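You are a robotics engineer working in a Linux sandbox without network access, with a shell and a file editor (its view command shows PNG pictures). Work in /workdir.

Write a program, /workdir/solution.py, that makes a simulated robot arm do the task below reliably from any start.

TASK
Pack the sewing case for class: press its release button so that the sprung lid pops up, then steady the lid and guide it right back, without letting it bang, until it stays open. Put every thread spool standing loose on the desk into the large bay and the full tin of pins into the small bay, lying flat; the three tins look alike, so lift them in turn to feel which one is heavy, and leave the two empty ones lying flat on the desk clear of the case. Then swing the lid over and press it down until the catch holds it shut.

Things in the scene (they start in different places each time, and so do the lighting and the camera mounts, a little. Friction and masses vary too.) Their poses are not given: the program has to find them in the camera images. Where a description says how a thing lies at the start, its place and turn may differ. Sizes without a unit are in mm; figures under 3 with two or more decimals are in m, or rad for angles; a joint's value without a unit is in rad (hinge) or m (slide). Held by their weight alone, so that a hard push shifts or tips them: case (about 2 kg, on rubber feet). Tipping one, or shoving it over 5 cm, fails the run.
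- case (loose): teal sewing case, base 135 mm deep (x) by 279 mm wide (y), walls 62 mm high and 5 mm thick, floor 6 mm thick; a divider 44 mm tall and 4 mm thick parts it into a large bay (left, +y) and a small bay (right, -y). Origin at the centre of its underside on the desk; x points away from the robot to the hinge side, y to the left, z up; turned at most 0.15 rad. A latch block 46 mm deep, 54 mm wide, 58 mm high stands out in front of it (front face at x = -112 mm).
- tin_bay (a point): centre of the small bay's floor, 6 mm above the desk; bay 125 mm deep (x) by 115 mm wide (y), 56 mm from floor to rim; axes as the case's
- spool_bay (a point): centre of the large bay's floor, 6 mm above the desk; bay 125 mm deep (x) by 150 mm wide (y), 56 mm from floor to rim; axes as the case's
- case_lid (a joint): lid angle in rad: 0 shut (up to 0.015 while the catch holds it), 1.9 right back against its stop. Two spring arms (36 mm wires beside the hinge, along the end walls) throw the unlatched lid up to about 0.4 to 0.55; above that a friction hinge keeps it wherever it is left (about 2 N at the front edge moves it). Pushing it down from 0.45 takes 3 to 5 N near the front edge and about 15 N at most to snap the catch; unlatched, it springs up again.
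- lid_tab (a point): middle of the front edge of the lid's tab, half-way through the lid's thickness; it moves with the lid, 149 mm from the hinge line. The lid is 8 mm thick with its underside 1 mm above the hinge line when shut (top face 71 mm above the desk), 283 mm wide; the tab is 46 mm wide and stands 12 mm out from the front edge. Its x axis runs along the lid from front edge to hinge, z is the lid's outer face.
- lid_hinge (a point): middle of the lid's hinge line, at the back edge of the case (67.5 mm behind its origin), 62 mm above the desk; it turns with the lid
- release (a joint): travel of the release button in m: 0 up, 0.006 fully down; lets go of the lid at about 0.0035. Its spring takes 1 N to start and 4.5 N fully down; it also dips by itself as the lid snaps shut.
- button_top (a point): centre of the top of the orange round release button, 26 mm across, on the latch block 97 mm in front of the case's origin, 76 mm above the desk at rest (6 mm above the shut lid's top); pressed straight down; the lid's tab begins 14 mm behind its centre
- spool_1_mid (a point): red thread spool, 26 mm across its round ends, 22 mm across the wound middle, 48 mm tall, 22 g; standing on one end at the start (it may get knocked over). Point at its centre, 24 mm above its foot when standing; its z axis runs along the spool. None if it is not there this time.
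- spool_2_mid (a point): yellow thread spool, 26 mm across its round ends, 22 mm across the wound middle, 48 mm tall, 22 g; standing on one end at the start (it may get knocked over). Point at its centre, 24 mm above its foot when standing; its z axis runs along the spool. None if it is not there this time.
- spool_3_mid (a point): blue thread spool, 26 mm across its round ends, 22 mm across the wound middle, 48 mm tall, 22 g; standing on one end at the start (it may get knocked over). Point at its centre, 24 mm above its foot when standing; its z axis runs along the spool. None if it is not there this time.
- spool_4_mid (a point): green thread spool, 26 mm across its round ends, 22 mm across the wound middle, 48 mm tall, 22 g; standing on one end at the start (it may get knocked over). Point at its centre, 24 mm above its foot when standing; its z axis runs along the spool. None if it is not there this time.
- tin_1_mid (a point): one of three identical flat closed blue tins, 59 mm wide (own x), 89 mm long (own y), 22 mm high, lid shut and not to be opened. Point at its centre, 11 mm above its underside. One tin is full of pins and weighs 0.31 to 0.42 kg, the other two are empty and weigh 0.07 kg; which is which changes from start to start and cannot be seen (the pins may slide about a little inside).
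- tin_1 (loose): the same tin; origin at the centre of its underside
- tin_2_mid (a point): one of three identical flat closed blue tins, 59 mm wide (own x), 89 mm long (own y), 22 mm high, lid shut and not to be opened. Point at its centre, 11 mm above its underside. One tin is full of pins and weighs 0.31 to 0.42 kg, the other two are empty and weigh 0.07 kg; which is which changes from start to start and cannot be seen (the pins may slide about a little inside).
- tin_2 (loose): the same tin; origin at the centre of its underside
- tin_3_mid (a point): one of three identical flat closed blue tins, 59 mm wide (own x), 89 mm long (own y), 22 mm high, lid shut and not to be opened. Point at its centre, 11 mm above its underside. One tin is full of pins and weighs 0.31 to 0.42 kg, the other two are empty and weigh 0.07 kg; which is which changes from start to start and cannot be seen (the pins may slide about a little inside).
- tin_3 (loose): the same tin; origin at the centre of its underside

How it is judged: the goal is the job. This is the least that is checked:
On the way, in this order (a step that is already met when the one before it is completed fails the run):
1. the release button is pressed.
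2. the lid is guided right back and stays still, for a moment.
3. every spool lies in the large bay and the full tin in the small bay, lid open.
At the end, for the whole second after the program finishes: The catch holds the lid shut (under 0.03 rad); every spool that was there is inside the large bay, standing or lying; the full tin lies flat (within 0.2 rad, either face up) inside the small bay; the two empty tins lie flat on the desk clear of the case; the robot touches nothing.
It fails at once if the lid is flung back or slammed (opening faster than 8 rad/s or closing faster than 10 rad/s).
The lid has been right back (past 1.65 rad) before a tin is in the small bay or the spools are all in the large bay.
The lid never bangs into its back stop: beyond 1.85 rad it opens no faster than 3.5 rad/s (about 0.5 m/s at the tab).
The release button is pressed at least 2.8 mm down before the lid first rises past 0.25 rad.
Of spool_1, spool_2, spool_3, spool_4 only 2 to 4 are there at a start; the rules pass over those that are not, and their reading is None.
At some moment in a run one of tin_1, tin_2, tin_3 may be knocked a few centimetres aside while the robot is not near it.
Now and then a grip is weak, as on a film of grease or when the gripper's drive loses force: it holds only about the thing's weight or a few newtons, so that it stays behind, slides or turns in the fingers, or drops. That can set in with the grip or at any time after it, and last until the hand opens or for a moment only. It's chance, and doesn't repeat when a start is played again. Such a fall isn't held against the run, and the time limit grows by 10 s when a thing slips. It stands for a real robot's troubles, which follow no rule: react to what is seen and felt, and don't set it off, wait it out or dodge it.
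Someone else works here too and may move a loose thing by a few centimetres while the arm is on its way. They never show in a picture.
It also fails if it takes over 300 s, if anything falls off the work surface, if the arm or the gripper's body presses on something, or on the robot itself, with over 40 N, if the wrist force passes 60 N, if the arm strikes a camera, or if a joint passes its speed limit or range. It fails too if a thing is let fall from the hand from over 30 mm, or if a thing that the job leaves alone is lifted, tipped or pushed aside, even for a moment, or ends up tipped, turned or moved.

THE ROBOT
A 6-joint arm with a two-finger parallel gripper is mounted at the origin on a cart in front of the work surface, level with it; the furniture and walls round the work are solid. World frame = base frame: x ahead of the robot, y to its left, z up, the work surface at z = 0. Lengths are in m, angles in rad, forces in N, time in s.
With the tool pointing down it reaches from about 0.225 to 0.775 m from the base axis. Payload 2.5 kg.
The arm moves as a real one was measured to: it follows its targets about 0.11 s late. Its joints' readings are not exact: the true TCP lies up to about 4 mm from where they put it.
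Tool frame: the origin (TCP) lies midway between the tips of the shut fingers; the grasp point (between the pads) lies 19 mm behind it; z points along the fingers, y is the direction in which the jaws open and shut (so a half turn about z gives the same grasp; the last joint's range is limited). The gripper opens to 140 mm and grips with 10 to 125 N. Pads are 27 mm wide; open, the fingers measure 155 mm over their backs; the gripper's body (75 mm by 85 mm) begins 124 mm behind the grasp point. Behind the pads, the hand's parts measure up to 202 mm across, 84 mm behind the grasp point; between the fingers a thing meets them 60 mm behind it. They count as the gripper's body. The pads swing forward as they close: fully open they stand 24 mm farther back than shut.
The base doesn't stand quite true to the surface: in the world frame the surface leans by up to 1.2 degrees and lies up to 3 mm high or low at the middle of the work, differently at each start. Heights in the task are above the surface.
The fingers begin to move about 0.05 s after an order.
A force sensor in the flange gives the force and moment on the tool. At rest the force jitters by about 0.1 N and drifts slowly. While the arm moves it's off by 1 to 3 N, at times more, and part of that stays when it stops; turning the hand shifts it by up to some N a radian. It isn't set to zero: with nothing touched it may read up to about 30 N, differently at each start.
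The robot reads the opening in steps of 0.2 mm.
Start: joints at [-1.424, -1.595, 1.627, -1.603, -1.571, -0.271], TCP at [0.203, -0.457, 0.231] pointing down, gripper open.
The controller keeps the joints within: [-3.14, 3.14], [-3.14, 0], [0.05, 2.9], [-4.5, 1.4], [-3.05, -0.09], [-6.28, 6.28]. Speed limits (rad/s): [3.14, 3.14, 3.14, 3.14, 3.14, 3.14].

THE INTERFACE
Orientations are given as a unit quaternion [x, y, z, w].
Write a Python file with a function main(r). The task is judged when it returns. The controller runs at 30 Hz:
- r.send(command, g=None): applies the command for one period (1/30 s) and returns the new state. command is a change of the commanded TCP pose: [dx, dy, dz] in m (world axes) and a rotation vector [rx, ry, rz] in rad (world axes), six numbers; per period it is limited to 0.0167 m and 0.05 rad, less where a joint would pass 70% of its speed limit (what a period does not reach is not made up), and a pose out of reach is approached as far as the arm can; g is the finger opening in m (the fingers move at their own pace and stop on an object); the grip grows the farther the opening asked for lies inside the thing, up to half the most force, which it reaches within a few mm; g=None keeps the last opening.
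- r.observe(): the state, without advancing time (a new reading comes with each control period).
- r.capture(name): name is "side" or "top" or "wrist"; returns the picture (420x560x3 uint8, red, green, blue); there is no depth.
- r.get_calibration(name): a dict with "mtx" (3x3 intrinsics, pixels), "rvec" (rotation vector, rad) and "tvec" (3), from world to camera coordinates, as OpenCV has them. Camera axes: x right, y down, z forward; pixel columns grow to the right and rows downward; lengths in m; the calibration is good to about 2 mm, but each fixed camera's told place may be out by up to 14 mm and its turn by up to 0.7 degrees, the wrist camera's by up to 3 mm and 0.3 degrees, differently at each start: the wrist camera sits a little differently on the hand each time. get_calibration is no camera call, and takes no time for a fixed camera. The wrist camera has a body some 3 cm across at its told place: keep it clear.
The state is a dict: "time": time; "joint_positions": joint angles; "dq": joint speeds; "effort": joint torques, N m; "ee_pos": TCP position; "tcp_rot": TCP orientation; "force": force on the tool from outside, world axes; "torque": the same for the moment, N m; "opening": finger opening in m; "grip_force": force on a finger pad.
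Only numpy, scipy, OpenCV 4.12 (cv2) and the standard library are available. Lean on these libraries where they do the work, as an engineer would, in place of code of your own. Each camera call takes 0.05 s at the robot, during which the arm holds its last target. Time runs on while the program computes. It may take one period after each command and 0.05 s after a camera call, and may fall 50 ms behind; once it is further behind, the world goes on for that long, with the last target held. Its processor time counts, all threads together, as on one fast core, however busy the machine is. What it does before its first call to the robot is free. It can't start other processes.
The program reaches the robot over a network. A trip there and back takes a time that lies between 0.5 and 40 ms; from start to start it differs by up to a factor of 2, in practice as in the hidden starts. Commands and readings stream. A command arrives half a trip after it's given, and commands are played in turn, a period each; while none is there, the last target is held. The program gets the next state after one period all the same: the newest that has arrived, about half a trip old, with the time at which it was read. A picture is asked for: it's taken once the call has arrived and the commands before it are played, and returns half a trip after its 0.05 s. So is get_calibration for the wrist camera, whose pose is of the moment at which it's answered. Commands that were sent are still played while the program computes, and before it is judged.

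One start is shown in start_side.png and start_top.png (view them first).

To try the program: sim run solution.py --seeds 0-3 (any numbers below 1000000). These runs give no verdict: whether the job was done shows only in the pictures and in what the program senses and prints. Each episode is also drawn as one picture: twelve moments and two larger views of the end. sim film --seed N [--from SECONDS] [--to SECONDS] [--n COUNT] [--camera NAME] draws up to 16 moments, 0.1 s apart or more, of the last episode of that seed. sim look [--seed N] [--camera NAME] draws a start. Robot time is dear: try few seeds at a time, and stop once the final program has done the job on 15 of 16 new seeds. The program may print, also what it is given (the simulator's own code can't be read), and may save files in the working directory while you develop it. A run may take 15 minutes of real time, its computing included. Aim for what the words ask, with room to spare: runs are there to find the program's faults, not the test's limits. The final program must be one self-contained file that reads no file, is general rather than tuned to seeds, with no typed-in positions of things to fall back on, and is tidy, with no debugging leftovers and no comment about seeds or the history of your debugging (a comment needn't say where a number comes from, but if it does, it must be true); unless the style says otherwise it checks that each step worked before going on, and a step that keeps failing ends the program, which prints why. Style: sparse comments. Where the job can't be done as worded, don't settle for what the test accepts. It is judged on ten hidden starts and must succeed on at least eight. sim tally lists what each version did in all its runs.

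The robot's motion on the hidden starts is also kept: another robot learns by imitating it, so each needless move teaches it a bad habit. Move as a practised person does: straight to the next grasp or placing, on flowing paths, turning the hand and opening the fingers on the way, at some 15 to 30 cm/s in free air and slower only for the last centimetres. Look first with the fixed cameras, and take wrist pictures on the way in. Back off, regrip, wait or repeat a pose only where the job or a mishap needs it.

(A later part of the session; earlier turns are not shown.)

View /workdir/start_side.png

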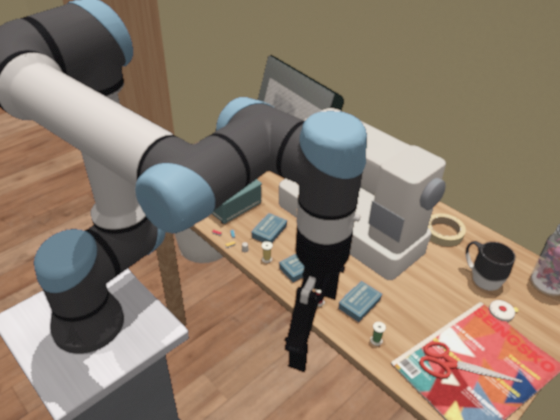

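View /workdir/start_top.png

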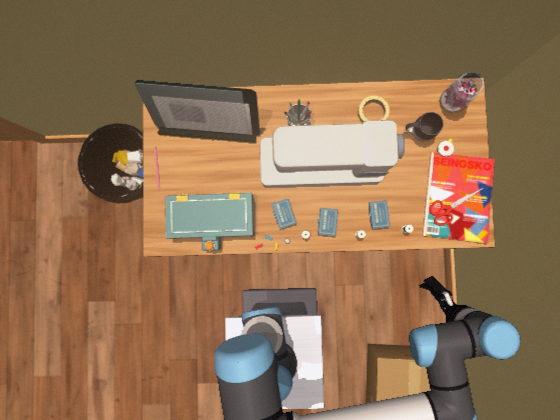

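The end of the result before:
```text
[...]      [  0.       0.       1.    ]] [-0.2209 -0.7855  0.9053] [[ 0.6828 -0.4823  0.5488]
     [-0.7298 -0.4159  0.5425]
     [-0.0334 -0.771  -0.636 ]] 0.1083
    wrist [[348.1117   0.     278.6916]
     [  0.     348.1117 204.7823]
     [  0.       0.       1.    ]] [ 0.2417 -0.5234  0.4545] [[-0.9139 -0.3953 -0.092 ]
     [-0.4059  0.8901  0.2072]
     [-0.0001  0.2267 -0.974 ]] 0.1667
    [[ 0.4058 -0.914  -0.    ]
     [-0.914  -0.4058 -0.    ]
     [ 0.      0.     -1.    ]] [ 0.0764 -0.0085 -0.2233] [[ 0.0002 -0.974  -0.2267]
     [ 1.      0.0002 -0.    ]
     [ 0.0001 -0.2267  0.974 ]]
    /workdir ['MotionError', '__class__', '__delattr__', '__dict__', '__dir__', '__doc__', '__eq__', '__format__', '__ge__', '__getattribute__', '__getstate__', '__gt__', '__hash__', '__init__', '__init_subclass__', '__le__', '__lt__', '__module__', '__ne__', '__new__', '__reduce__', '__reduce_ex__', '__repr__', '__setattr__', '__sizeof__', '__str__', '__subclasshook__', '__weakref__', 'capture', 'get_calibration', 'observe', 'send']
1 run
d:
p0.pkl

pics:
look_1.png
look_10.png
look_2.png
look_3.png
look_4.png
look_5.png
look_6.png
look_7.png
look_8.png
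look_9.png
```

```bash
cd /workdir; cat > p1.py <<'E'
import numpy as np, cv2, pickle
from scipy.spatial.transform import Rotation as R
def rot(yaw): return R.from_euler('z',yaw)*R.from_euler('x',np.pi)
def main(r):
    log=[]; pics=[]
    s=r.observe(); P=dict(p=np.array(s['ee_pos']),R=R.from_quat(s['tcp_rot']))
    def snap(n,tag):
        t0=r.observe()['time']; im=r.capture(n); s1=r.observe(); c=r.get_calibration(n); pics.append((tag,n,im,c,s1,t0,r.observe()))
    def step(p,Q,g=None):
        s=r.send(np.r_[p-P['p'],(Q*P['R'].inv()).as_rotvec()],g); P['p']=p; P['R']=Q; log.append((p,Q.as_quat(),s))
    def mv(p,yaw,T,g=None,shots=()):
        p0=P['p']; Q0=P['R']; w=(rot(yaw)*Q0.inv()).as_rotvec(); n=int(T*30)
        for i in range(1,n+1):
            u=i/n; u=u*u*(3-2*u)
            step(p0+(np.array(p)-p0)*u,R.from_rotvec(w*u)*Q0,g)
            if i in shots: snap('wrist','moving')
    def wait(T,g=None):
        for i in range(int(T*30)): step(P['p'],P['R'],g)
    snap('top','start'); snap('side','start'); snap('wrist','start')
    mv([0.33,-0.3,0.16],-np.pi,2.4,0.08); wait(.4); snap('wrist','a'); snap('side','a')
    mv([0.35,-0.1,0.16],-np.pi,1.4,0.06,shots=(20,)); wait(.4); snap('wrist','b'); snap('side','b')
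    mv([0.35,-0.1,0.09],-np.pi,.8,0.04); wait(.6); snap('wrist','c'); snap('side','c')
    for k in range(2):
        mv([0.35,-0.1,0.11],-np.pi,.5); wait(.7)
        mv([0.35,-0.1,0.09],-np.pi,.5); wait(.7)
    mv([0.35,-0.1,0.11],-np.pi,1.2); wait(.7)
    mv([0.33,0.1,0.2],-np.pi,1.3,0.0); wait(.4); snap('wrist','d'); snap('side','d')
    mv([0.33,0.28,0.2],-np.pi,1.2,0.0); wait(.4); snap('wrist','e'); snap('top','e');snap('side','e')
    mv([0.31,0.28,0.12],-np.pi,.8,0.0); wait(.4); snap('wrist','f')
    pickle.dump((log,pics),open('d/p1.pkl','wb'))
E
sim run p1.py --seeds 2; python3 -c "
import pickle,cv2,numpy as np
log,pics=pickle.load(open('d/p1.pkl','rb'))
for n in ['wrist','side']:
  ims=[p[2][...,::-1] for p in pics if p[1]==n or (n=='side' and p[1]=='top')]
  while len(ims)%3: ims.append(ims[0]*0)
  cv2.imwrite(n+'.png',np.vstack([np.hstack(ims[i:i+3]) for i in range(0,len(ims),3)]))
"
```

View /workdir/wrist.png

View /workdir/side.png

```text
seed 2: ran (19.44 s)
  peaks (forces smoothed over 0.04 s; joint_speed as a share of its limit): {'wrist_N': 2.06, 'joint_speed': 0.47}; upsets: ['spool_1 was moved 19 mm at 2.4 s']
seed 2 drawn, picture: /workdir/pics/film_2_2.png
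1 run
```

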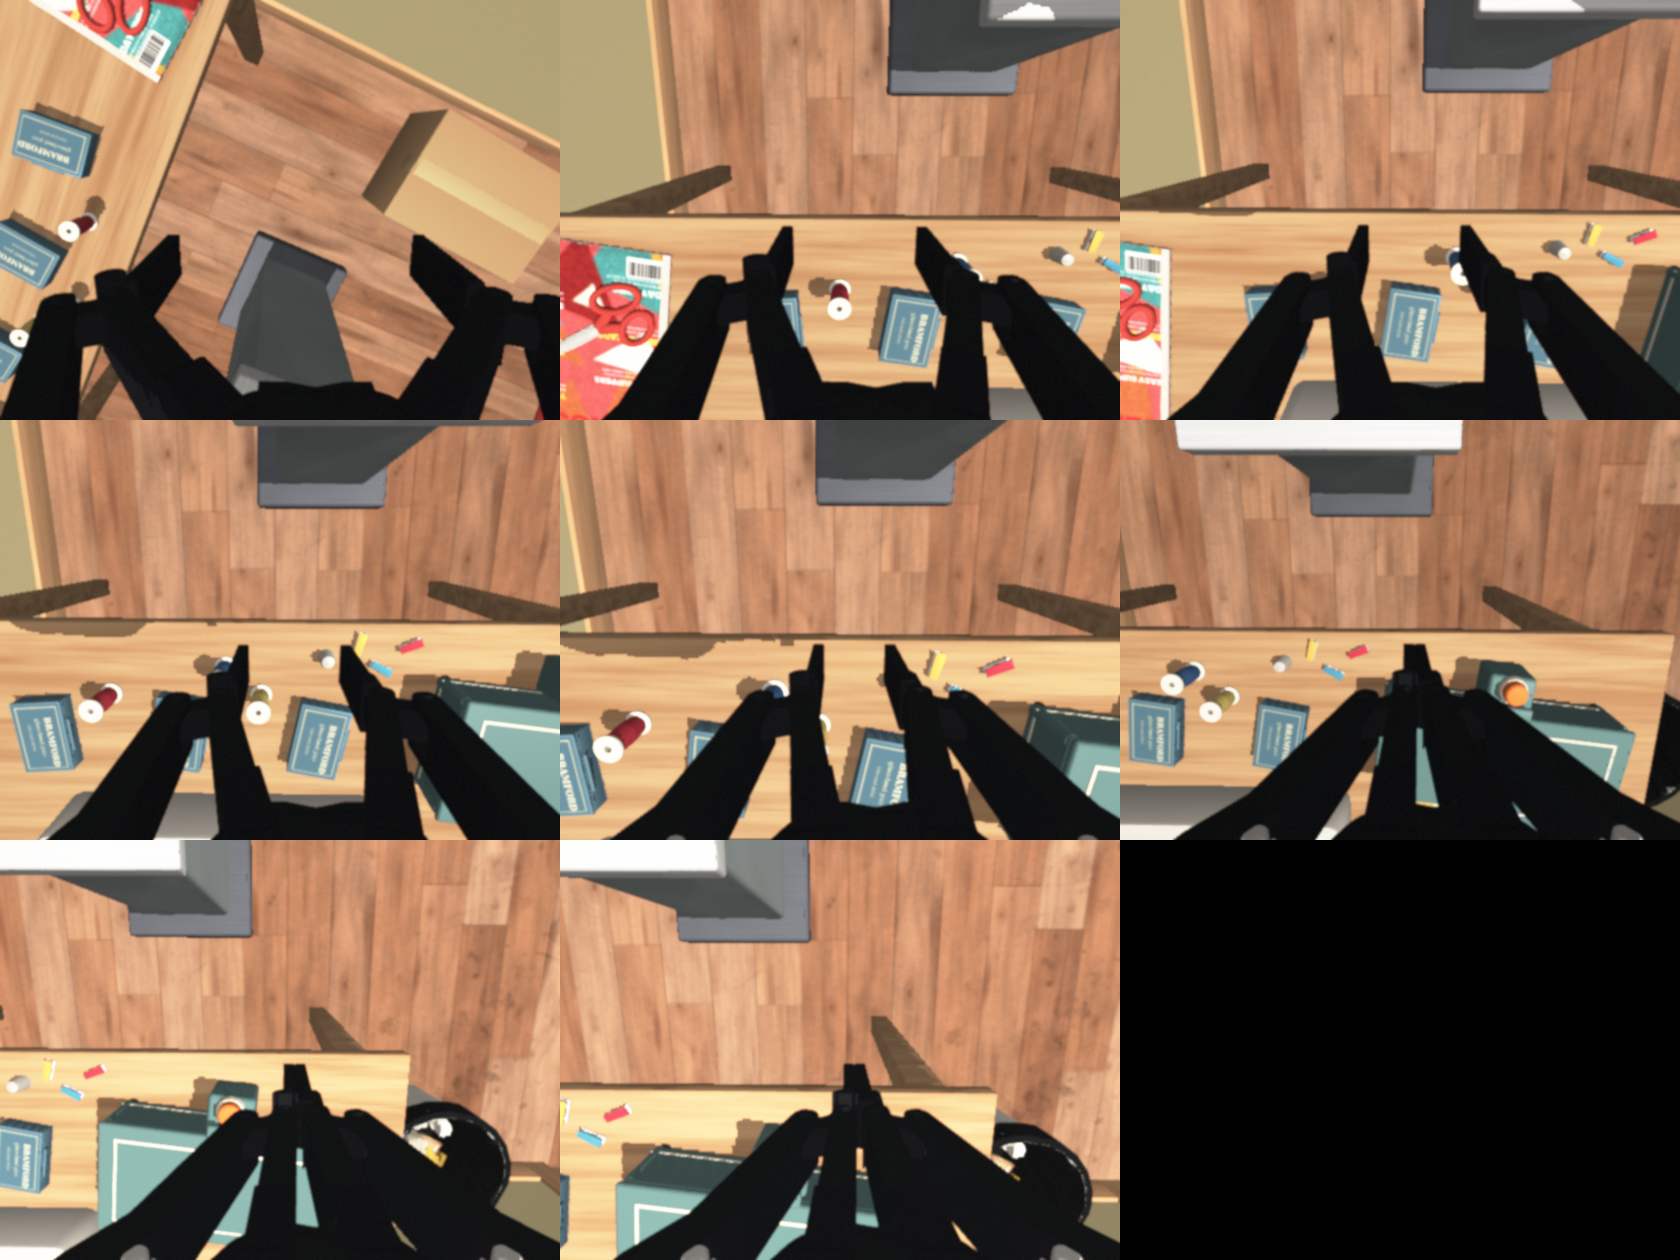

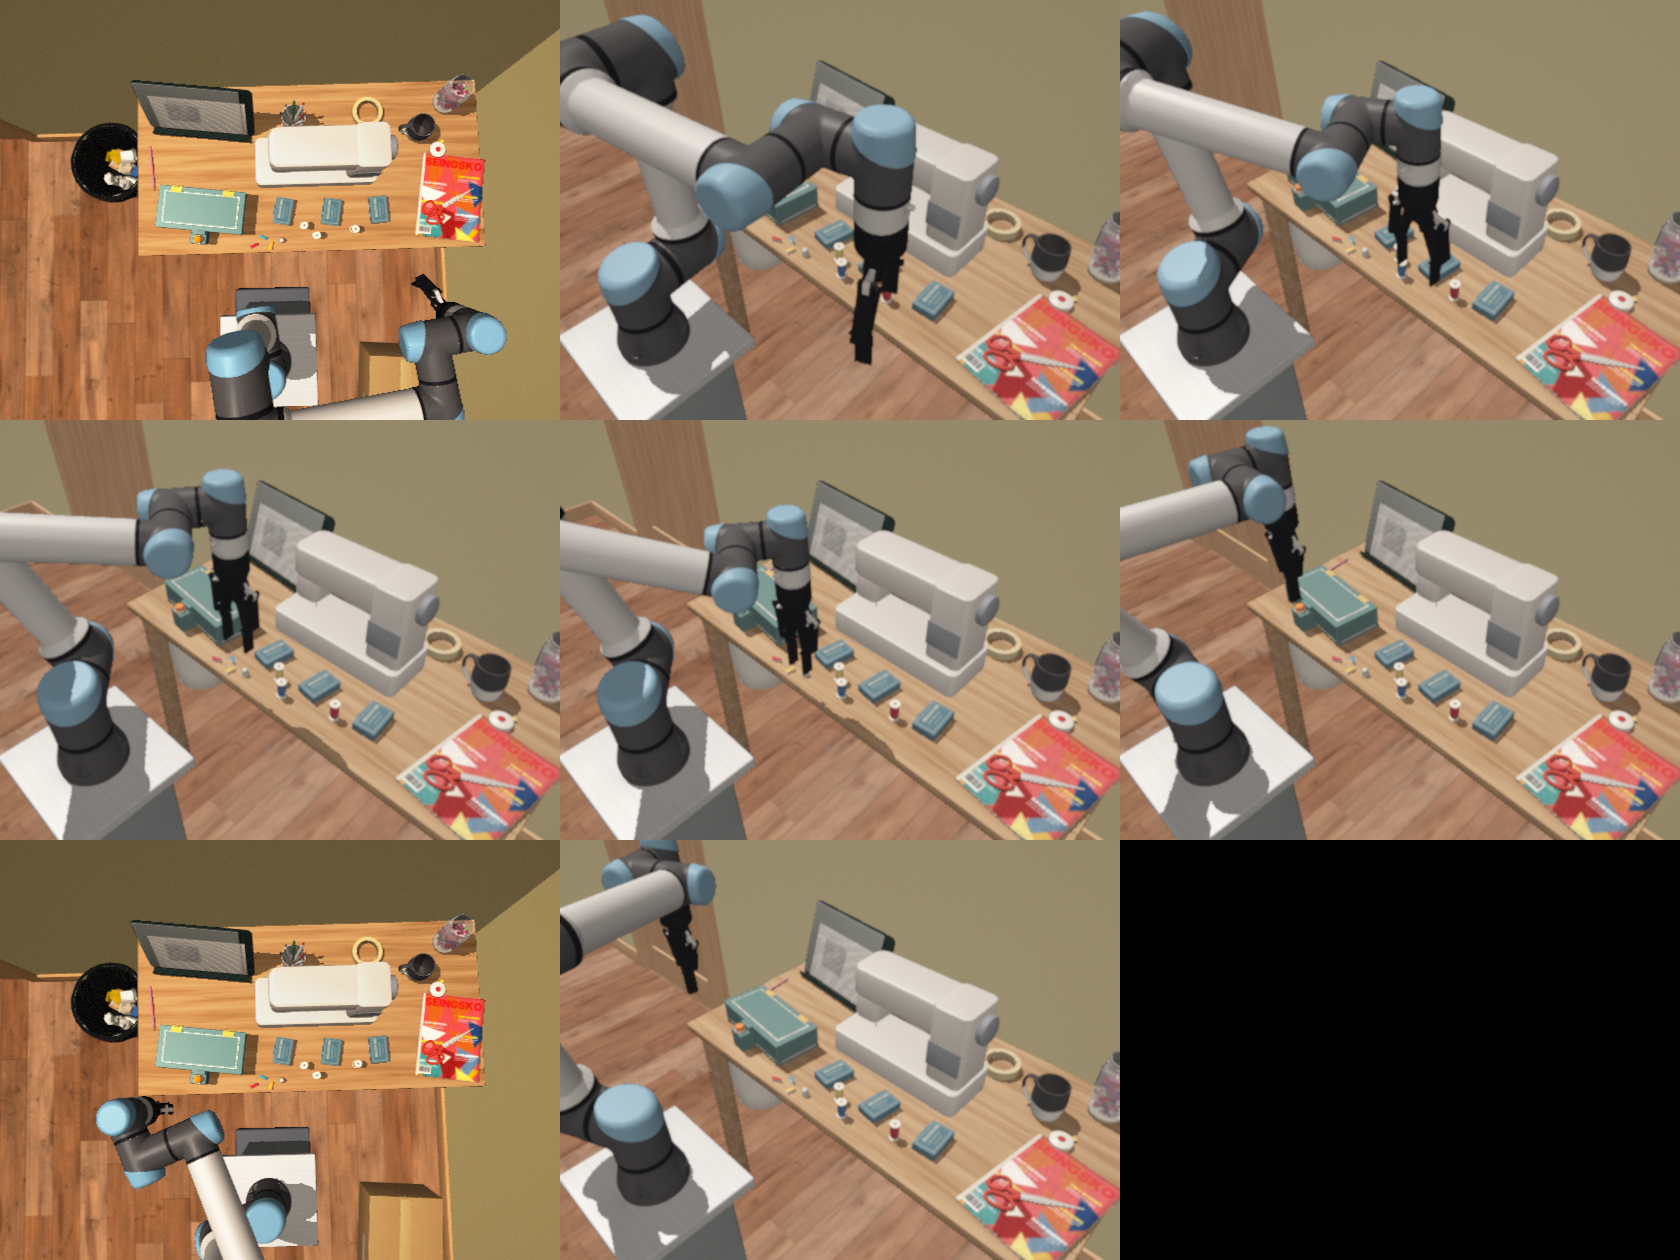

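```bash
cd /workdir; cat > a1.py <<'E'
import pickle,cv2,numpy as np
from scipy.spatial.transform import Rotation as R
np.set_printoptions(precision=4,suppress=True,linewidth=170)
log,pics=pickle.load(open('d/p1.pkl','rb'))
for tag,n,im,c,s1,t0,s2 in pics:
    Rm=cv2.Rodrigues(np.array(c['rvec'],float))[0]; C=-Rm.T@np.ravel(c['tvec'])
    Rt=R.from_quat(s2['tcp_rot']).as_matrix()
    print(tag,n,t0,s1['time'],s2['time'],s2['ee_pos'],C, Rt.T@(C-s2['ee_pos']) if n=='wrist' else '')
for i,(p,q,s) in enumerate(log):
    if i%4==0: print(i,round(s['time'],3),p,(s['ee_pos']-p)*1000,s['force'],s['torque'],round(s['opening'],4),s['effort'][1:4])
E
python3 a1.py; python3 -c "import matplotlib; print('mpl')"
```

```text
start top 0.0 0.0583 0.0583 [ 0.2029 -0.457   0.2312] [ 0.3989 -0.0839  1.4881] 
start side 0.0583 0.1083 0.1083 [ 0.2029 -0.457   0.2312] [-0.1994 -0.7842  0.918 ] 
start wrist 0.1083 0.1667 0.1667 [ 0.2029 -0.457   0.2312] [ 0.2417 -0.5234  0.4545] [ 0.0764 -0.0085 -0.2233]
a wrist 2.9667 3.025 3.0333 [ 0.33 -0.3   0.16] [ 0.2536 -0.3085  0.3833] [ 0.0764 -0.0085 -0.2233]
a side 3.0333 3.0833 3.0833 [ 0.33 -0.3   0.16] [-0.1994 -0.7842  0.918 ] 
moving wrist 3.75 3.8083 3.8167 [ 0.3385 -0.2168  0.16  ] [ 0.2619 -0.2267  0.3833] [ 0.0766 -0.0099 -0.2233]
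b wrist 4.95 5.0083 5.0167 [ 0.35 -0.1   0.16] [ 0.2736 -0.1085  0.3833] [ 0.0764 -0.0085 -0.2233]
b side 5.0167 5.0667 5.0667 [ 0.35 -0.1   0.16] [-0.1994 -0.7842  0.918 ] 
c wrist 6.4667 6.525 6.5333 [ 0.35 -0.1   0.09] [ 0.2736 -0.1085  0.3133] [ 0.0764 -0.0085 -0.2233]
c side 6.5333 6.5833 6.5833 [ 0.35 -0.1   0.09] [-0.1994 -0.7842  0.918 ] 
d wrist 14.9833 15.0417 15.05 [0.33 0.1  0.2 ] [0.2536 0.0915 0.4233] [ 0.0764 -0.0085 -0.2233]
d side 15.05 15.1 15.1 [0.33 0.1  0.2 ] [-0.1994 -0.7842  0.918 ] 
e wrist 16.7 16.7583 16.7583 [0.33 0.28 0.2 ] [0.2536 0.2715 0.4233] [ 0.0764 -0.0085 -0.2233]
e top 16.7583 16.8167 16.8167 [0.33 0.28 0.2 ] [ 0.3989 -0.0839  1.4881] 
e side 16.8167 16.875 16.875 [0.33 0.28 0.2 ] [-0.1994 -0.7842  0.918 ] 
f wrist 18.075 18.1333 18.1417 [0.31 0.28 0.12] [0.2336 0.2715 0.3433] [ 0.0764 -0.0085 -0.2233]
0 0.2 [ 0.203  -0.4569  0.2312] [-0.0784 -0.0924  0.0408] [ -0.8021  -6.002  -23.6606] [ 0.1525 -0.3498  0.0827] 0.14 [-22.2588 -23.7015  -2.668 ]
4 0.333 [ 0.2046 -0.4548  0.2302] [-1.3809 -1.7146  0.7678] [ -0.6413  -6.5344 -24.0998] [ 0.1333 -0.3382  0.0988] 0.1156 [-22.8916 -22.9426  -2.6496]
8 0.467 [ 0.2083 -0.4503  0.2281] [-3.0235 -3.7377  1.6667] [ -0.3106  -6.3077 -23.7165] [ 0.1277 -0.3186  0.0954] 0.0824 [-22.7642 -22.8856  -2.6646]
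12 0.6 [ 0.2138 -0.4435  0.2251] [-4.4721 -5.5423  2.4813] [ -0.8736  -6.4303 -23.9084] [ 0.1099 -0.3467  0.0843] 0.0799 [-22.3126 -22.9572  -2.6537]
16 0.733 [ 0.2208 -0.4349  0.2212] [-5.7059 -7.0815  3.1854] [ -1.1334  -7.2727 -23.5733] [ 0.0958 -0.3519  0.1135] 0.0799 [-21.7935 -23.0944  -2.6596]
20 0.867 [ 0.229  -0.4247  0.2166] [-6.7177 -8.3492  3.7653] [ -0.8332  -7.4689 -23.3378] [ 0.0421 -0.3535  0.1135] 0.0799 [-21.1565 -23.2152  -2.6611]
24 1.0 [ 0.2382 -0.4134  0.2114] [-7.5231 -9.358   4.2301] [ -1.4462  -6.1993 -22.7897] [-0.0072 -0.368   0.1079] 0.0799 [-20.4647 -23.3285  -2.6619]
28 1.133 [ 0.2481 -0.4011  0.2059] [ -8.1074 -10.0997   4.5669] [ -1.1502  -8.0916 -22.5313] [-0.0149 -0.3524  0.1224] 0.0799 [-19.7683 -23.4544  -2.6718]
32 1.267 [ 0.2585 -0.3883  0.2   ] [ -8.4817 -10.5729   4.7834] [ -2.4829  -7.173  -23.8836] [-0.0991 -0.3362  0.0852] 0.0799 [-19.0852 -23.5468  -2.6723]
36 1.4 [ 0.2691 -0.3752  0.1941] [ -8.64   -10.7731   4.8716] [ -1.1404  -7.7579 -24.4179] [-0.1518 -0.3089  0.1033] 0.0799 [-18.4555 -23.6098  -2.6715]
40 1.533 [ 0.2796 -0.3622  0.1882] [ -8.5877 -10.7139   4.8521] [ -1.5912  -6.7663 -24.6698] [-0.1881 -0.2841  0.1018] 0.0799 [-17.9107 -23.6848  -2.6781]
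44 1.667 [ 0.2898 -0.3497  0.1825] [ -8.3254 -10.3832   4.7012] [ -3.2741  -6.8814 -23.8334] [-0.2181 -0.2446  0.1028] 0.0799 [-17.4484 -23.7269  -2.6671]
48 1.8 [ 0.2994 -0.3378  0.1772] [-7.8514 -9.7894  4.4326] [ -2.5725  -7.2426 -23.424 ] [-0.2339 -0.1964  0.0861] 0.0799 [-17.1203 -23.762   -2.6615]
52 1.933 [ 0.3081 -0.327   0.1723] [-7.1607 -8.926   4.0475] [ -3.7373  -6.6961 -23.7513] [-0.2906 -0.1687  0.0889] 0.0799 [-16.8755 -23.7698  -2.6686]
56 2.067 [ 0.3157 -0.3176  0.168 ] [-6.2611 -7.7946  3.5373] [ -2.139   -7.2413 -24.0585] [-0.2704 -0.1011  0.0672] 0.0799 [-16.7335 -23.7887  -2.6512]
60 2.2 [ 0.322  -0.3099  0.1645] [-5.1456 -6.3888  2.9003] [ -3.3983  -6.1782 -23.901 ] [-0.2813 -0.0799  0.0571] 0.0799 [-16.6662 -23.7847  -2.661 ]
64 2.333 [ 0.3266 -0.3042  0.1619] [-3.8039 -4.7527  2.1854] [ -2.5456  -6.4117 -23.6123] [-0.2738 -0.0544  0.0371] 0.0799 [-16.6561 -23.8796  -2.6696]
68 2.467 [ 0.3294 -0.3008  0.1604] [-2.2722 -2.7948  1.2789] [ -2.9466  -6.6258 -24.2271] [-0.2877 -0.0355  0.0355] 0.0799 [-16.6969 -23.8115  -2.6457]
72 2.6 [ 0.33 -0.3   0.16] [-0.5823 -0.6836  0.3164] [ -2.886   -6.7074 -22.9582] [-0.2431 -0.0275  0.0372] 0.0799 [-16.7075 -23.8261  -2.648 ]
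76 2.733 [ 0.33 -0.3   0.16] [-0.0452 -0.0397  0.0232] [ -2.4811  -6.8707 -22.9799] [-0.2806  0.008   0.0309] 0.0799 [-16.7639 -23.3997  -2.6554]
80 2.867 [ 0.33 -0.3   0.16] [-0.0053 -0.0048  0.0038] [ -3.012   -6.8664 -22.7108] [-0.297   0.0208  0.0366] 0.0799 [-16.7677 -23.3381  -2.6603]
84 3.117 [ 0.33   -0.2997  0.16  ] [-0.0378 -0.3312 -0.002 ] [ -2.6566  -6.814  -22.7488] [-0.2977  0.0035  0.039 ] 0.0799 [-16.8428 -23.2643  -2.6475]
88 3.25 [ 0.3308 -0.2922  0.16  ] [-0.637  -6.1263 -0.0349] [ -2.8875  -7.6813 -23.1187] [-0.397   0.0129  0.0387] 0.0603 [-19.42   -21.9539  -2.5632]
92 3.383 [ 0.3324 -0.2764  0.16  ] [ -1.2992 -12.7792  -0.0687] [ -2.7606  -7.4796 -23.3577] [-0.3902  0.0204  0.0326] 0.0599 [-18.6251 -21.9928  -2.5481]
96 3.517 [ 0.3346 -0.2544  0.16  ] [ -1.7605 -17.9304  -0.0329] [ -2.1286  -6.4878 -22.904 ] [-0.372   0.0017  0.0466] 0.0599 [-16.8217 -22.5437  -2.5737]
100 3.65 [ 0.3372 -0.2282  0.16  ] [ -2.0398 -21.3689   0.0046] [ -3.0357  -7.5737 -23.9324] [-0.3484  0.014   0.032 ] 0.0599 [-14.6203 -23.0316  -2.593 ]
104 3.85 [ 0.34 -0.2   0.16] [ -1.108  -12.4545   0.0949] [ -2.7036  -4.2741 -22.1416] [ 0.0358 -0.0226  0.0335] 0.0599 [ -4.5406 -26.3287  -2.9862]
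108 3.983 [ 0.3428 -0.1718  0.16  ] [ -2.0947 -22.0708  -0.0034] [ -2.266   -6.5706 -23.6948] [-0.3965  0.0232  0.0342] 0.0599 [-12.3634 -22.9407  -2.5596]
112 4.117 [ 0.3454 -0.1456  0.16  ] [ -1.9704 -21.4251   0.02  ] [ -3.8269  -6.9238 -22.7304] [-0.2888 -0.      0.0471] 0.0599 [ -8.5765 -23.9187  -2.6784]
116 4.25 [ 0.3476 -0.1236  0.16  ] [ -1.6431 -18.1156   0.045 ] [ -2.1325  -6.2076 -23.6303] [-0.2413  0.007   0.0294] 0.0599 [ -7.191  -24.0568  -2.701 ]
120 4.383 [ 0.3492 -0.1078  0.16  ] [ -1.155  -13.0791   0.0966] [ -2.9829  -6.1997 -23.3113] [-0.2327  0.0112  0.016 ] 0.0599 [ -6.4057 -24.0676  -2.7002]
124 4.517 [ 0.35   -0.1003  0.16  ] [-0.5692 -6.2632  0.043 ] [ -3.6883  -5.7978 -22.1425] [-0.2166 -0.0312  0.0385] 0.0599 [ -6.063  -24.0078  -2.7208]
128 4.65 [ 0.35 -0.1   0.16] [-0.032  -0.7573  0.0474] [ -2.5887  -6.8449 -23.4198] [-0.2314 -0.0106  0.0274] 0.0599 [ -6.5956 -23.7429  -2.6612]
132 4.783 [ 0.35 -0.1   0.16] [-0.0002 -0.0387  0.0131] [ -2.4228  -6.7381 -23.5024] [-0.2848  0.0007  0.0171] 0.0599 [ -7.3493 -23.5373  -2.6725]
136 4.917 [ 0.35 -0.1   0.16] [-0.004   0.      0.0002] [ -2.3033  -6.8309 -23.4525] [-0.307   0.0141  0.0349] 0.0599 [ -7.3974 -23.5178  -2.6393]
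140 5.167 [ 0.35  -0.1    0.157] [ 0.0341 -0.0292  2.8017] [ -2.4508  -6.952  -23.2378] [-0.3017  0.0222  0.023 ] 0.052 [ -6.673  -21.4759  -2.7592]
144 5.3 [ 0.35   -0.1     0.1456] [ 0.1326 -0.1049  9.173 ] [ -3.2919  -5.906  -22.9734] [-0.315   0.0091  0.0549] 0.04 [ -6.371  -20.4587  -2.7925]
148 5.433 [ 0.35   -0.1     0.1294] [ 0.1404 -0.1109 13.2038] [ -3.3209  -5.9922 -22.6154] [-0.2881  0.0096  0.0267] 0.04 [ -6.5423 -21.7141  -2.7653]
152 5.567 [ 0.35   -0.1     0.1121] [ 0.1035 -0.0773 14.0428] [ -3.269   -5.6921 -22.9063] [-0.3064  0.0033  0.0297] 0.04 [ -7.2563 -22.946   -2.7003]
156 5.7 [ 0.35   -0.1     0.0978] [ 0.0297 -0.0258 11.682 ] [ -2.3676  -6.5144 -22.8185] [-0.3015  0.0118  0.0274] 0.04 [ -8.352  -24.054   -2.6176]
160 5.833 [ 0.35   -0.1     0.0904] [-0.0825  0.0553  6.1216] [ -2.8711  -6.2627 -23.5218] [-0.2947  0.0183  0.0408] 0.04 [ -9.7239 -25.126   -2.5156]
164 5.967 [ 0.35 -0.1   0.09] [-0.1062  0.0683  0.7746] [ -3.261   -6.003  -23.4662] [-0.3005  0.0146  0.0336] 0.04 [ -9.2709 -24.312   -2.5547]
168 6.1 [ 0.35 -0.1   0.09] [-0.0326  0.0169  0.0427] [ -2.8586  -5.8422 -23.2688] [-0.3152 -0.0042  0.0325] 0.04 [ -8.5226 -22.6092  -2.6359]
172 6.233 [ 0.35 -0.1   0.09] [-0.0082 -0.0019  0.0007] [ -2.7937  -6.061  -23.2815] [-0.3069  0.0207  0.0211] 0.04 [ -8.4234 -22.4778  -2.6564]
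176 6.367 [ 0.35 -0.1   0.09] [-0.0062 -0.0034 -0.0025] [ -2.7285  -6.0366 -23.1391] [-0.306  -0.0005  0.0496] 0.04 [ -8.4214 -22.4746  -2.6517]
180 6.617 [ 0.35   -0.1     0.0903] [-0.0062 -0.0034 -0.2573] [ -2.8666  -6.1479 -23.2009] [-0.3181 -0.0015  0.0441] 0.04 [ -8.4693 -22.522   -2.6376]
184 6.75 [ 0.35   -0.1     0.0952] [-0.0862  0.0581 -4.0124] [ -2.0329  -6.0234 -23.8272] [-0.3083  0.0151  0.0208] 0.04 [ -9.5971 -24.3129  -2.5399]
188 6.883 [ 0.35  -0.1    0.103] [-0.0616  0.0392 -6.256 ] [ -2.1743  -6.1828 -23.2993] [-0.3067 -0.0055  0.0205] 0.04 [ -8.7221 -23.3886  -2.6022]
192 7.017 [ 0.35  -0.1    0.109] [ 0.0251 -0.0223 -4.8875] [ -2.8424  -6.8856 -23.1535] [-0.2935  0.0152  0.0266] 0.04 [ -7.6178 -21.9845  -2.6819]
196 7.15 [ 0.35 -0.1   0.11] [ 0.0937 -0.075  -0.92  ] [ -2.7028  -5.8683 -22.7268] [-0.3074  0.0046  0.0298] 0.04 [ -6.9723 -21.0407  -2.7284]
200 7.283 [ 0.35 -0.1   0.11] [ 0.0317 -0.0274 -0.0519] [ -4.0088  -6.2271 -23.2779] [-0.301  -0.0033  0.0508] 0.04 [ -7.9332 -22.7042  -2.6491]
204 7.417 [ 0.35 -0.1   0.11] [-0.0004 -0.0027 -0.0065] [ -3.4569  -5.8827 -23.6428] [-0.3047 -0.0012  0.0575] 0.04 [ -8.0287 -22.86    -2.6537]
208 7.55 [ 0.35 -0.1   0.11] [-0.0023 -0.0064  0.0054] [ -3.6604  -5.8759 -23.3498] [-0.3141  0.0109  0.0373] 0.04 [ -8.0411 -22.866   -2.6506]
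212 7.683 [ 0.35 -0.1   0.11] [-0.0028 -0.006   0.0014] [ -3.6836  -6.1895 -23.4193] [-0.2939 -0.005   0.0571] 0.04 [ -8.026  -22.8806  -2.6453]
216 7.817 [ 0.35   -0.1     0.1097] [-0.0016 -0.0018  0.2562] [ -3.4842  -5.7643 -23.3563] [-0.314   0.0034  0.0447] 0.04 [ -7.9946 -22.8139  -2.6605]
220 7.95 [ 0.35   -0.1     0.1048] [ 0.0771 -0.0623  4.0123] [ -3.6773  -6.6318 -22.6775] [-0.2905 -0.0084  0.0281] 0.04 [ -6.9559 -20.9839  -2.7573]
224 8.083 [ 0.35  -0.1    0.097] [ 0.0674 -0.0548  6.2339] [ -3.3693  -5.8954 -22.279 ] [-0.2904 -0.0095  0.0373] 0.04 [ -7.5661 -21.9392  -2.71  ]
228 8.217 [ 0.35  -0.1    0.091] [-0.0044 -0.0047  4.883 ] [ -3.2569  -6.4524 -23.4785] [-0.3086  0.0092  0.033 ] 0.04 [ -8.7288 -23.3906  -2.5984]
232 8.35 [ 0.35 -0.1   0.09] [-0.0581  0.0365  0.991 ] [ -2.8832  -6.2484 -23.4015] [-0.3001 -0.0003  0.0406] 0.04 [ -9.3256 -24.349   -2.5553]
236 8.483 [ 0.35 -0.1   0.09] [-0.0327  0.0222  0.0573] [ -2.1992  -6.6103 -23.2416] [-0.3011  0.0109  0.0194] 0.04 [ -8.5544 -22.6441  -2.635 ]
240 8.617 [ 0.35 -0.1   0.09] [-0.0082  0.0034  0.0036] [ -2.582   -6.8003 -23.3478] [-0.3057  0.0147  0.025 ] 0.04 [ -8.4305 -22.4864  -2.643 ]
244 8.75 [ 0.35 -0.1   0.09] [-0.0043  0.0003  0.0016] [ -2.6079  -6.6705 -23.3611] [-0.3038  0.0114  0.0293] 0.04 [ -8.4289 -22.4779  -2.6483]
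248 8.883 [ 0.35 -0.1   0.09] [-0.0055 -0.0039  0.0016] [ -2.4333  -6.8373 -23.3245] [-0.3128  0.0092  0.0282] 0.04 [ -8.4374 -22.4758  -2.6567]
252 9.017 [ 0.35   -0.1     0.0903] [-0.0055 -0.0039 -0.2532] [ -2.4136  -6.7613 -23.253 ] [-0.2994  0.0171  0.0284] 0.04 [ -8.4752 -22.5432  -2.6334]
256 9.15 [ 0.35   -0.1     0.0952] [-0.0862  0.0581 -4.0124] [ -2.5071  -7.3899 -24.1761] [-0.3068 -0.0008  0.0175] 0.04 [ -9.6038 -24.319   -2.5341]
260 9.283 [ 0.35  -0.1    0.103] [-0.0583  0.0367 -6.2548] [ -2.6067  -7.0264 -23.8443] [-0.303   0.0075  0.0248] 0.04 [ -8.7174 -23.4082  -2.5961]
264 9.417 [ 0.35  -0.1    0.109] [ 0.0276 -0.019  -4.8875] [ -3.3809  -6.6458 -23.4392] [-0.3027 -0.0131  0.0456] 0.04 [ -7.6132 -22.0042  -2.6831]
268 9.55 [ 0.35 -0.1   0.11] [ 0.0937 -0.075  -0.92  ] [ -3.3344  -6.5455 -23.1595] [-0.3054  0.0147  0.0441] 0.04 [ -6.9815 -21.0481  -2.7423]
272 9.683 [ 0.35 -0.1   0.11] [ 0.0284 -0.0248 -0.0531] [ -2.9456  -6.1901 -23.0826] [-0.3078  0.0117  0.0432] 0.04 [ -7.9326 -22.7058  -2.652 ]
276 9.817 [ 0.35 -0.1   0.11] [ 0.0001 -0.0031 -0.0024] [ -3.3321  -6.0588 -23.5533] [-0.2999  0.0002  0.0338] 0.04 [ -8.0255 -22.8593  -2.6523]
280 9.95 [ 0.35 -0.1   0.11] [-0.0071 -0.0027 -0.0043] [ -3.2248  -6.0133 -23.3872] [-0.3048 -0.0003  0.0259] 0.04 [ -8.0291 -22.8677  -2.6458]
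284 10.083 [ 0.35 -0.1   0.11] [-0.0071 -0.0027 -0.0043] [ -3.0582  -6.225  -23.0316] [-0.3056  0.0082  0.0552] 0.04 [ -8.0328 -22.8712  -2.6534]
288 10.217 [ 0.35   -0.1     0.1097] [-0.0071 -0.0027  0.2505] [ -3.2411  -6.1784 -23.2061] [-0.2937 -0.0004  0.035 ] 0.04 [ -8.0006 -22.8043  -2.6617]
292 10.35 [ 0.35   -0.1     0.1048] [ 0.0771 -0.0623  4.0123] [ -3.2417  -6.2296 -23.2854] [-0.3106 -0.0031  0.0288] 0.04 [ -6.9452 -20.984   -2.7397]
296 10.483 [ 0.35  -0.1    0.097] [ 0.0674 -0.0548  6.2339] [ -3.4547  -6.4925 -23.751 ] [-0.3292  0.0057  0.0474] 0.04 [ -7.5532 -21.9396  -2.6999]
300 10.617 [ 0.35  -0.1    0.091] [-0.0044 -0.0047  4.883 ] [ -2.6691  -6.099  -23.7145] [-0.3181 -0.0032  0.0338] 0.04 [ -8.7371 -23.3976  -2.6189]
304 10.75 [ 0.35 -0.1   0.09] [-0.0581  0.0365  0.991 ] [ -2.592   -6.5619 -24.0571] [-0.316   0.0103  0.0433] 0.04 [ -9.3367 -24.334   -2.5521]
308 10.883 [ 0.35 -0.1   0.09] [-0.0352  0.0189  0.0573] [ -3.3922  -7.1003 -23.5388] [-0.2868  0.0019  0.0405] 0.04 [ -8.5622 -22.6393  -2.6328]
312 11.017 [ 0.35 -0.1   0.09] [-0.0114  0.0006 -0.0005] [ -3.1249  -7.1207 -23.3735] [-0.3092  0.0094  0.0382] 0.04 [ -8.4413 -22.4814  -2.632 ]
316 11.15 [ 0.35 -0.1   0.09] [-0.005   0.0008 -0.0025] [ -2.8578  -7.1713 -23.7726] [-0.2935  0.0083  0.0274] 0.04 [ -8.4293 -22.471   -2.6403]
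320 11.283 [ 0.35 -0.1   0.09] [-0.0055 -0.0039  0.0016] [ -2.972   -6.8961 -23.2184] [-0.3152  0.0089  0.0433] 0.04 [ -8.4339 -22.4731  -2.6556]
324 11.417 [ 0.35 -0.1   0.09] [-0.0055 -0.0039 -0.0439] [ -2.6894  -6.9555 -23.4737] [-0.3103 -0.0082  0.0499] 0.04 [ -8.4503 -22.4845  -2.6454]
328 11.55 [ 0.35   -0.1     0.0911] [-0.0507  0.0308 -0.8386] [ -2.9918  -6.9072 -23.3747] [-0.3089  0.0224  0.0424] 0.04 [ -8.6889 -22.8892  -2.657 ]
332 11.683 [ 0.35   -0.1     0.0931] [-0.0255  0.0167 -1.6922] [ -2.8834  -7.1002 -23.848 ] [-0.3033 -0.0015  0.0405] 0.04 [ -8.6327 -22.8643  -2.618 ]
336 11.817 [ 0.35   -0.1     0.0959] [-0.0192  0.0066 -2.3025] [ -2.4608  -6.6701 -22.9285] [-0.2955  0.0261  0.0286] 0.04 [ -8.5202 -22.8147  -2.6241]
340 11.95 [ 0.35   -0.1     0.0992] [-0.014   0.0026 -2.6446] [ -2.6823  -6.4407 -22.7515] [-0.2952  0.021   0.0288] 0.04 [ -8.3818 -22.7711  -2.6388]
344 12.083 [ 0.35   -0.1     0.1025] [-0.0047 -0.0045 -2.7138] [ -2.5914  -6.5309 -24.1317] [-0.3181  0.0116  0.0343] 0.04 [ -8.2555 -22.7334  -2.6378]
348 12.217 [ 0.35   -0.1     0.1055] [-0.0013 -0.0021 -2.519 ] [ -2.3841  -6.6804 -23.3596] [-0.3196  0.0113  0.0395] 0.04 [ -8.1012 -22.6741  -2.652 ]
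352 12.35 [ 0.35  -0.1    0.108] [ 0.0081 -0.0092 -2.0438] [ -2.287   -6.6546 -23.4544] [-0.3038  0.0258  0.013 ] 0.04 [ -7.9812 -22.6015  -2.6551]
356 12.483 [ 0.35   -0.1     0.1096] [ 0.0123 -0.0176 -1.3   ] [ -2.8849  -6.8285 -23.9651] [-0.3177  0.0097  0.0318] 0.04 [ -7.8732 -22.5186  -2.6675]
360 12.617 [ 0.35 -0.1   0.11] [ 0.0218 -0.0249 -0.3304] [ -3.0133  -6.6614 -23.645 ] [-0.302  -0.0078  0.0429] 0.04 [ -7.7878 -22.4219  -2.6644]
364 12.75 [ 0.35 -0.1   0.11] [ 0.0181 -0.0221 -0.0116] [ -3.0755  -6.7031 -23.6585] [-0.2933  0.0036  0.0335] 0.04 [ -7.9987 -22.8028  -2.6591]
368 12.883 [ 0.35 -0.1   0.11] [-0.0033 -0.0056  0.0009] [ -3.2067  -6.8203 -23.5383] [-0.3069  0.0098  0.036 ] 0.04 [ -8.0364 -22.8563  -2.6425]
372 13.017 [ 0.35 -0.1   0.11] [-0.0066 -0.0031 -0.0003] [ -3.2615  -7.0223 -23.5515] [-0.3004  0.0152  0.0341] 0.04 [ -8.0373 -22.8761  -2.6336]
376 13.15 [ 0.35 -0.1   0.11] [-0.0023 -0.0064  0.0054] [ -3.1343  -6.7257 -23.5542] [-0.3197  0.0102  0.0326] 0.04 [ -8.0351 -22.8734  -2.6411]
380 13.283 [ 0.35 -0.1   0.11] [-0.0016 -0.0018  0.0014] [ -3.1066  -6.9814 -23.6473] [-0.3061  0.0068  0.0356] 0.04 [ -8.024  -22.8693  -2.646 ]
384 13.417 [ 0.3494 -0.0941  0.1126] [ 0.4455 -4.9913 -2.2963] [ -3.385   -7.9035 -23.9096] [-0.387   0.0023  0.047 ] 0.0239 [-10.7641 -23.359   -2.4412]
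388 13.55 [ 0.3478 -0.0782  0.1198] [  1.2141 -12.8018  -5.8598] [ -3.032   -7.0294 -24.1201] [-0.4024 -0.0001  0.0158] 0.0002 [-10.5055 -23.6928  -2.4293]
392 13.683 [ 0.3455 -0.0548  0.1303] [  1.9309 -18.9569  -8.6081] [ -2.5186  -7.0935 -23.8712] [-0.3887  0.0014  0.0299] 0.0 [ -8.4104 -24.0251  -2.4894]
396 13.817 [ 0.3427 -0.0266  0.143 ] [  2.4763 -23.0121 -10.3944] [ -2.9003  -7.4787 -23.5258] [-0.354   0.0006  0.0463] 0.0 [ -6.0988 -24.3295  -2.5572]
400 13.95 [0.3396 0.0038 0.1567] [  2.7798 -24.9388 -11.2295] [ -3.1026  -6.2487 -23.1027] [-0.3264 -0.0056  0.0301] 0.0 [ -4.1619 -24.4182  -2.6239]
404 14.083 [0.3366 0.034  0.1703] [  2.8226 -24.7356 -11.1076] [ -2.1137  -6.6677 -23.5705] [-0.2946  0.0178  0.0148] 0.0 [ -3.0123 -24.1923  -2.6813]
408 14.217 [0.3339 0.0612 0.1826] [  2.5771 -22.408  -10.0373] [ -3.4395  -6.2072 -24.2816] [-0.2737 -0.0009  0.0441] 0.0 [ -2.7902 -23.7129  -2.7096]
412 14.35 [0.3317 0.083  0.1923] [  2.065  -17.9419  -8.0397] [ -3.345   -7.0946 -23.5776] [-0.2345  0.0217  0.0522] 0.0 [ -3.2529 -23.0088  -2.6901]
416 14.483 [0.3303 0.0966 0.1985] [  1.314  -11.3328  -5.0352] [ -3.1701  -6.5022 -22.5834] [-0.2231  0.0173  0.0201] 0.0 [ -4.2168 -22.2417  -2.6899]
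420 14.617 [0.33 0.1  0.2 ] [ 0.3998 -2.9835 -1.2827] [ -3.0306  -5.4554 -23.0649] [-0.1907  0.0309  0.034 ] 0.0 [ -4.9522 -21.5203  -2.7011]
424 14.75 [0.33 0.1  0.2 ] [ 0.0397 -0.2052 -0.0756] [ -2.4886  -6.7127 -24.0117] [-0.2953  0.0069  0.0271] 0.0 [ -5.2934 -23.3772  -2.6425]
428 14.883 [0.33 0.1  0.2 ] [-0.0038 -0.006  -0.0089] [ -3.2267  -6.6425 -24.2151] [-0.3152  0.0088  0.0467] 0.0 [ -5.2546 -23.6795  -2.6439]
432 15.133 [0.33   0.1004 0.2   ] [-0.0044 -0.4111  0.0014] [ -3.1837  -6.7622 -23.8985] [-0.3126  0.0058  0.0248] 0.0 [ -5.1974 -23.7269  -2.6373]
436 15.267 [0.33   0.1095 0.2   ] [ 0.0194 -7.3795 -0.036 ] [ -3.2765  -7.6962 -23.9959] [-0.4159  0.0088  0.0401] 0.0 [ -4.2696 -24.2606  -2.6659]
440 15.4 [0.33   0.1281 0.2   ] [  0.0866 -15.1342   0.0153] [ -2.6818  -7.6566 -22.6267] [-0.4066  0.0121  0.0138] 0.0 [ -4.3586 -24.3874  -2.6785]
444 15.533 [0.33   0.1535 0.2   ] [  0.1653 -20.7058   0.0375] [ -3.5977  -7.4943 -23.7746] [-0.3586 -0.0148  0.038 ] 0.0 [ -4.9737 -24.4678  -2.6693]
448 15.667 [0.33   0.1825 0.2   ] [  0.2337 -23.8426   0.0703] [ -2.0243  -6.2641 -23.1041] [-0.3311  0.0064  0.033 ] 0.0 [ -6.278  -24.4443  -2.6564]
452 15.8 [0.33   0.2123 0.2   ] [  0.258  -24.5394   0.0911] [ -2.4021  -5.6764 -22.7172] [-0.321   0.0068  0.0323] 0.0 [ -8.3325 -24.2627  -2.6317]
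456 15.933 [0.33   0.2399 0.2   ] [  0.2297 -22.771    0.0918] [ -2.2232  -6.3948 -23.1804] [-0.2663  0.0037  0.0285] 0.0 [-10.9436 -23.8826  -2.5958]
460 16.067 [0.33   0.2622 0.2   ] [  0.159  -18.5385   0.0661] [ -2.773   -5.656  -23.8752] [-0.2451  0.0064  0.0491] 0.0 [-13.7777 -23.3018  -2.5709]
464 16.2 [0.33   0.2765 0.2   ] [  0.0656 -11.8553   0.014 ] [ -2.8717  -6.811  -23.7609] [-0.2192 -0.0018  0.0276] 0.0 [-16.411  -22.5931  -2.5445]
468 16.333 [0.33 0.28 0.2 ] [-0.0204 -3.1536 -0.0424] [ -2.9577  -5.2315 -23.2817] [-0.2094  0.0064  0.0381] 0.0 [-18.3319 -21.9688  -2.5362]
472 16.467 [0.33 0.28 0.2 ] [-0.045  -0.2372 -0.0325] [ -2.6642  -6.548  -23.6363] [-0.2792  0.0077  0.0143] 0.0 [-16.2459 -23.3314  -2.6107]
476 16.6 [0.33 0.28 0.2 ] [-0.0204 -0.0067 -0.0149] [ -2.7252  -6.4275 -23.3507] [-0.2962  0.0057  0.0266] 0.0 [-15.7031 -23.5619  -2.6223]
480 16.908 [0.3299 0.28   0.1996] [ 0.0993 -0.0036  0.4041] [ -2.4709  -6.4744 -23.3559] [-0.2912 -0.0074  0.0433] 0.0 [-15.6911 -23.4519  -2.6338]
484 17.042 [0.3278 0.28   0.191 ] [1.8375 0.0348 6.9872] [ -2.9446  -6.7508 -22.8425] [-0.301  -0.0334  0.0513] 0.0 [-15.2985 -19.4626  -2.7361]
488 17.175 [0.3237 0.28   0.1747] [ 3.475   0.0653 13.2455] [ -3.4981  -7.1454 -22.8663] [-0.3012 -0.0249  0.0474] 0.0 [-14.9797 -20.4545  -2.7474]
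492 17.308 [0.3188 0.28   0.155 ] [ 4.1484  0.0649 16.0236] [ -3.2145  -5.8706 -22.6177] [-0.3013 -0.016   0.0416] 0.0 [-14.7475 -22.18    -2.6894]
496 17.442 [0.3141 0.28   0.1364] [ 3.8744  0.0433 15.1509] [ -3.1605  -6.4295 -24.5868] [-0.3097  0.0088  0.0377] 0.0 [-14.8002 -23.8085  -2.6354]
500 17.575 [0.3109 0.28   0.1234] [ 2.6405 -0.0029 10.627 ] [ -2.3598  -6.2453 -23.6557] [-0.2936  0.0304  0.015 ] 0.0 [-15.2564 -25.3521  -2.5558]
504 17.708 [0.31 0.28 0.12] [ 0.5722 -0.0679  2.8728] [ -2.9996  -7.1198 -24.2006] [-0.3113  0.0393  0.0324] 0.0 [-15.9561 -26.8052  -2.4837]
508 17.842 [0.31 0.28 0.12] [-0.0264 -0.0314  0.2006] [ -3.2856  -6.2736 -23.0307] [-0.2935 -0.0071  0.0444] 0.0 [-15.0121 -23.3864  -2.5873]
512 17.975 [0.31 0.28 0.12] [-0.0123 -0.004   0.0139] [ -3.264   -6.5687 -22.9293] [-0.3061 -0.003   0.0302] 0.0 [-14.8049 -22.7105  -2.611 ]
Traceback (most recent call last):
  File "<string>", line 1, in <module>
    import matplotlib; print('mpl')
    ^^^^^^^^^^^^^^^^^
ModuleNotFoundError: No module named 'matplotlib'
```

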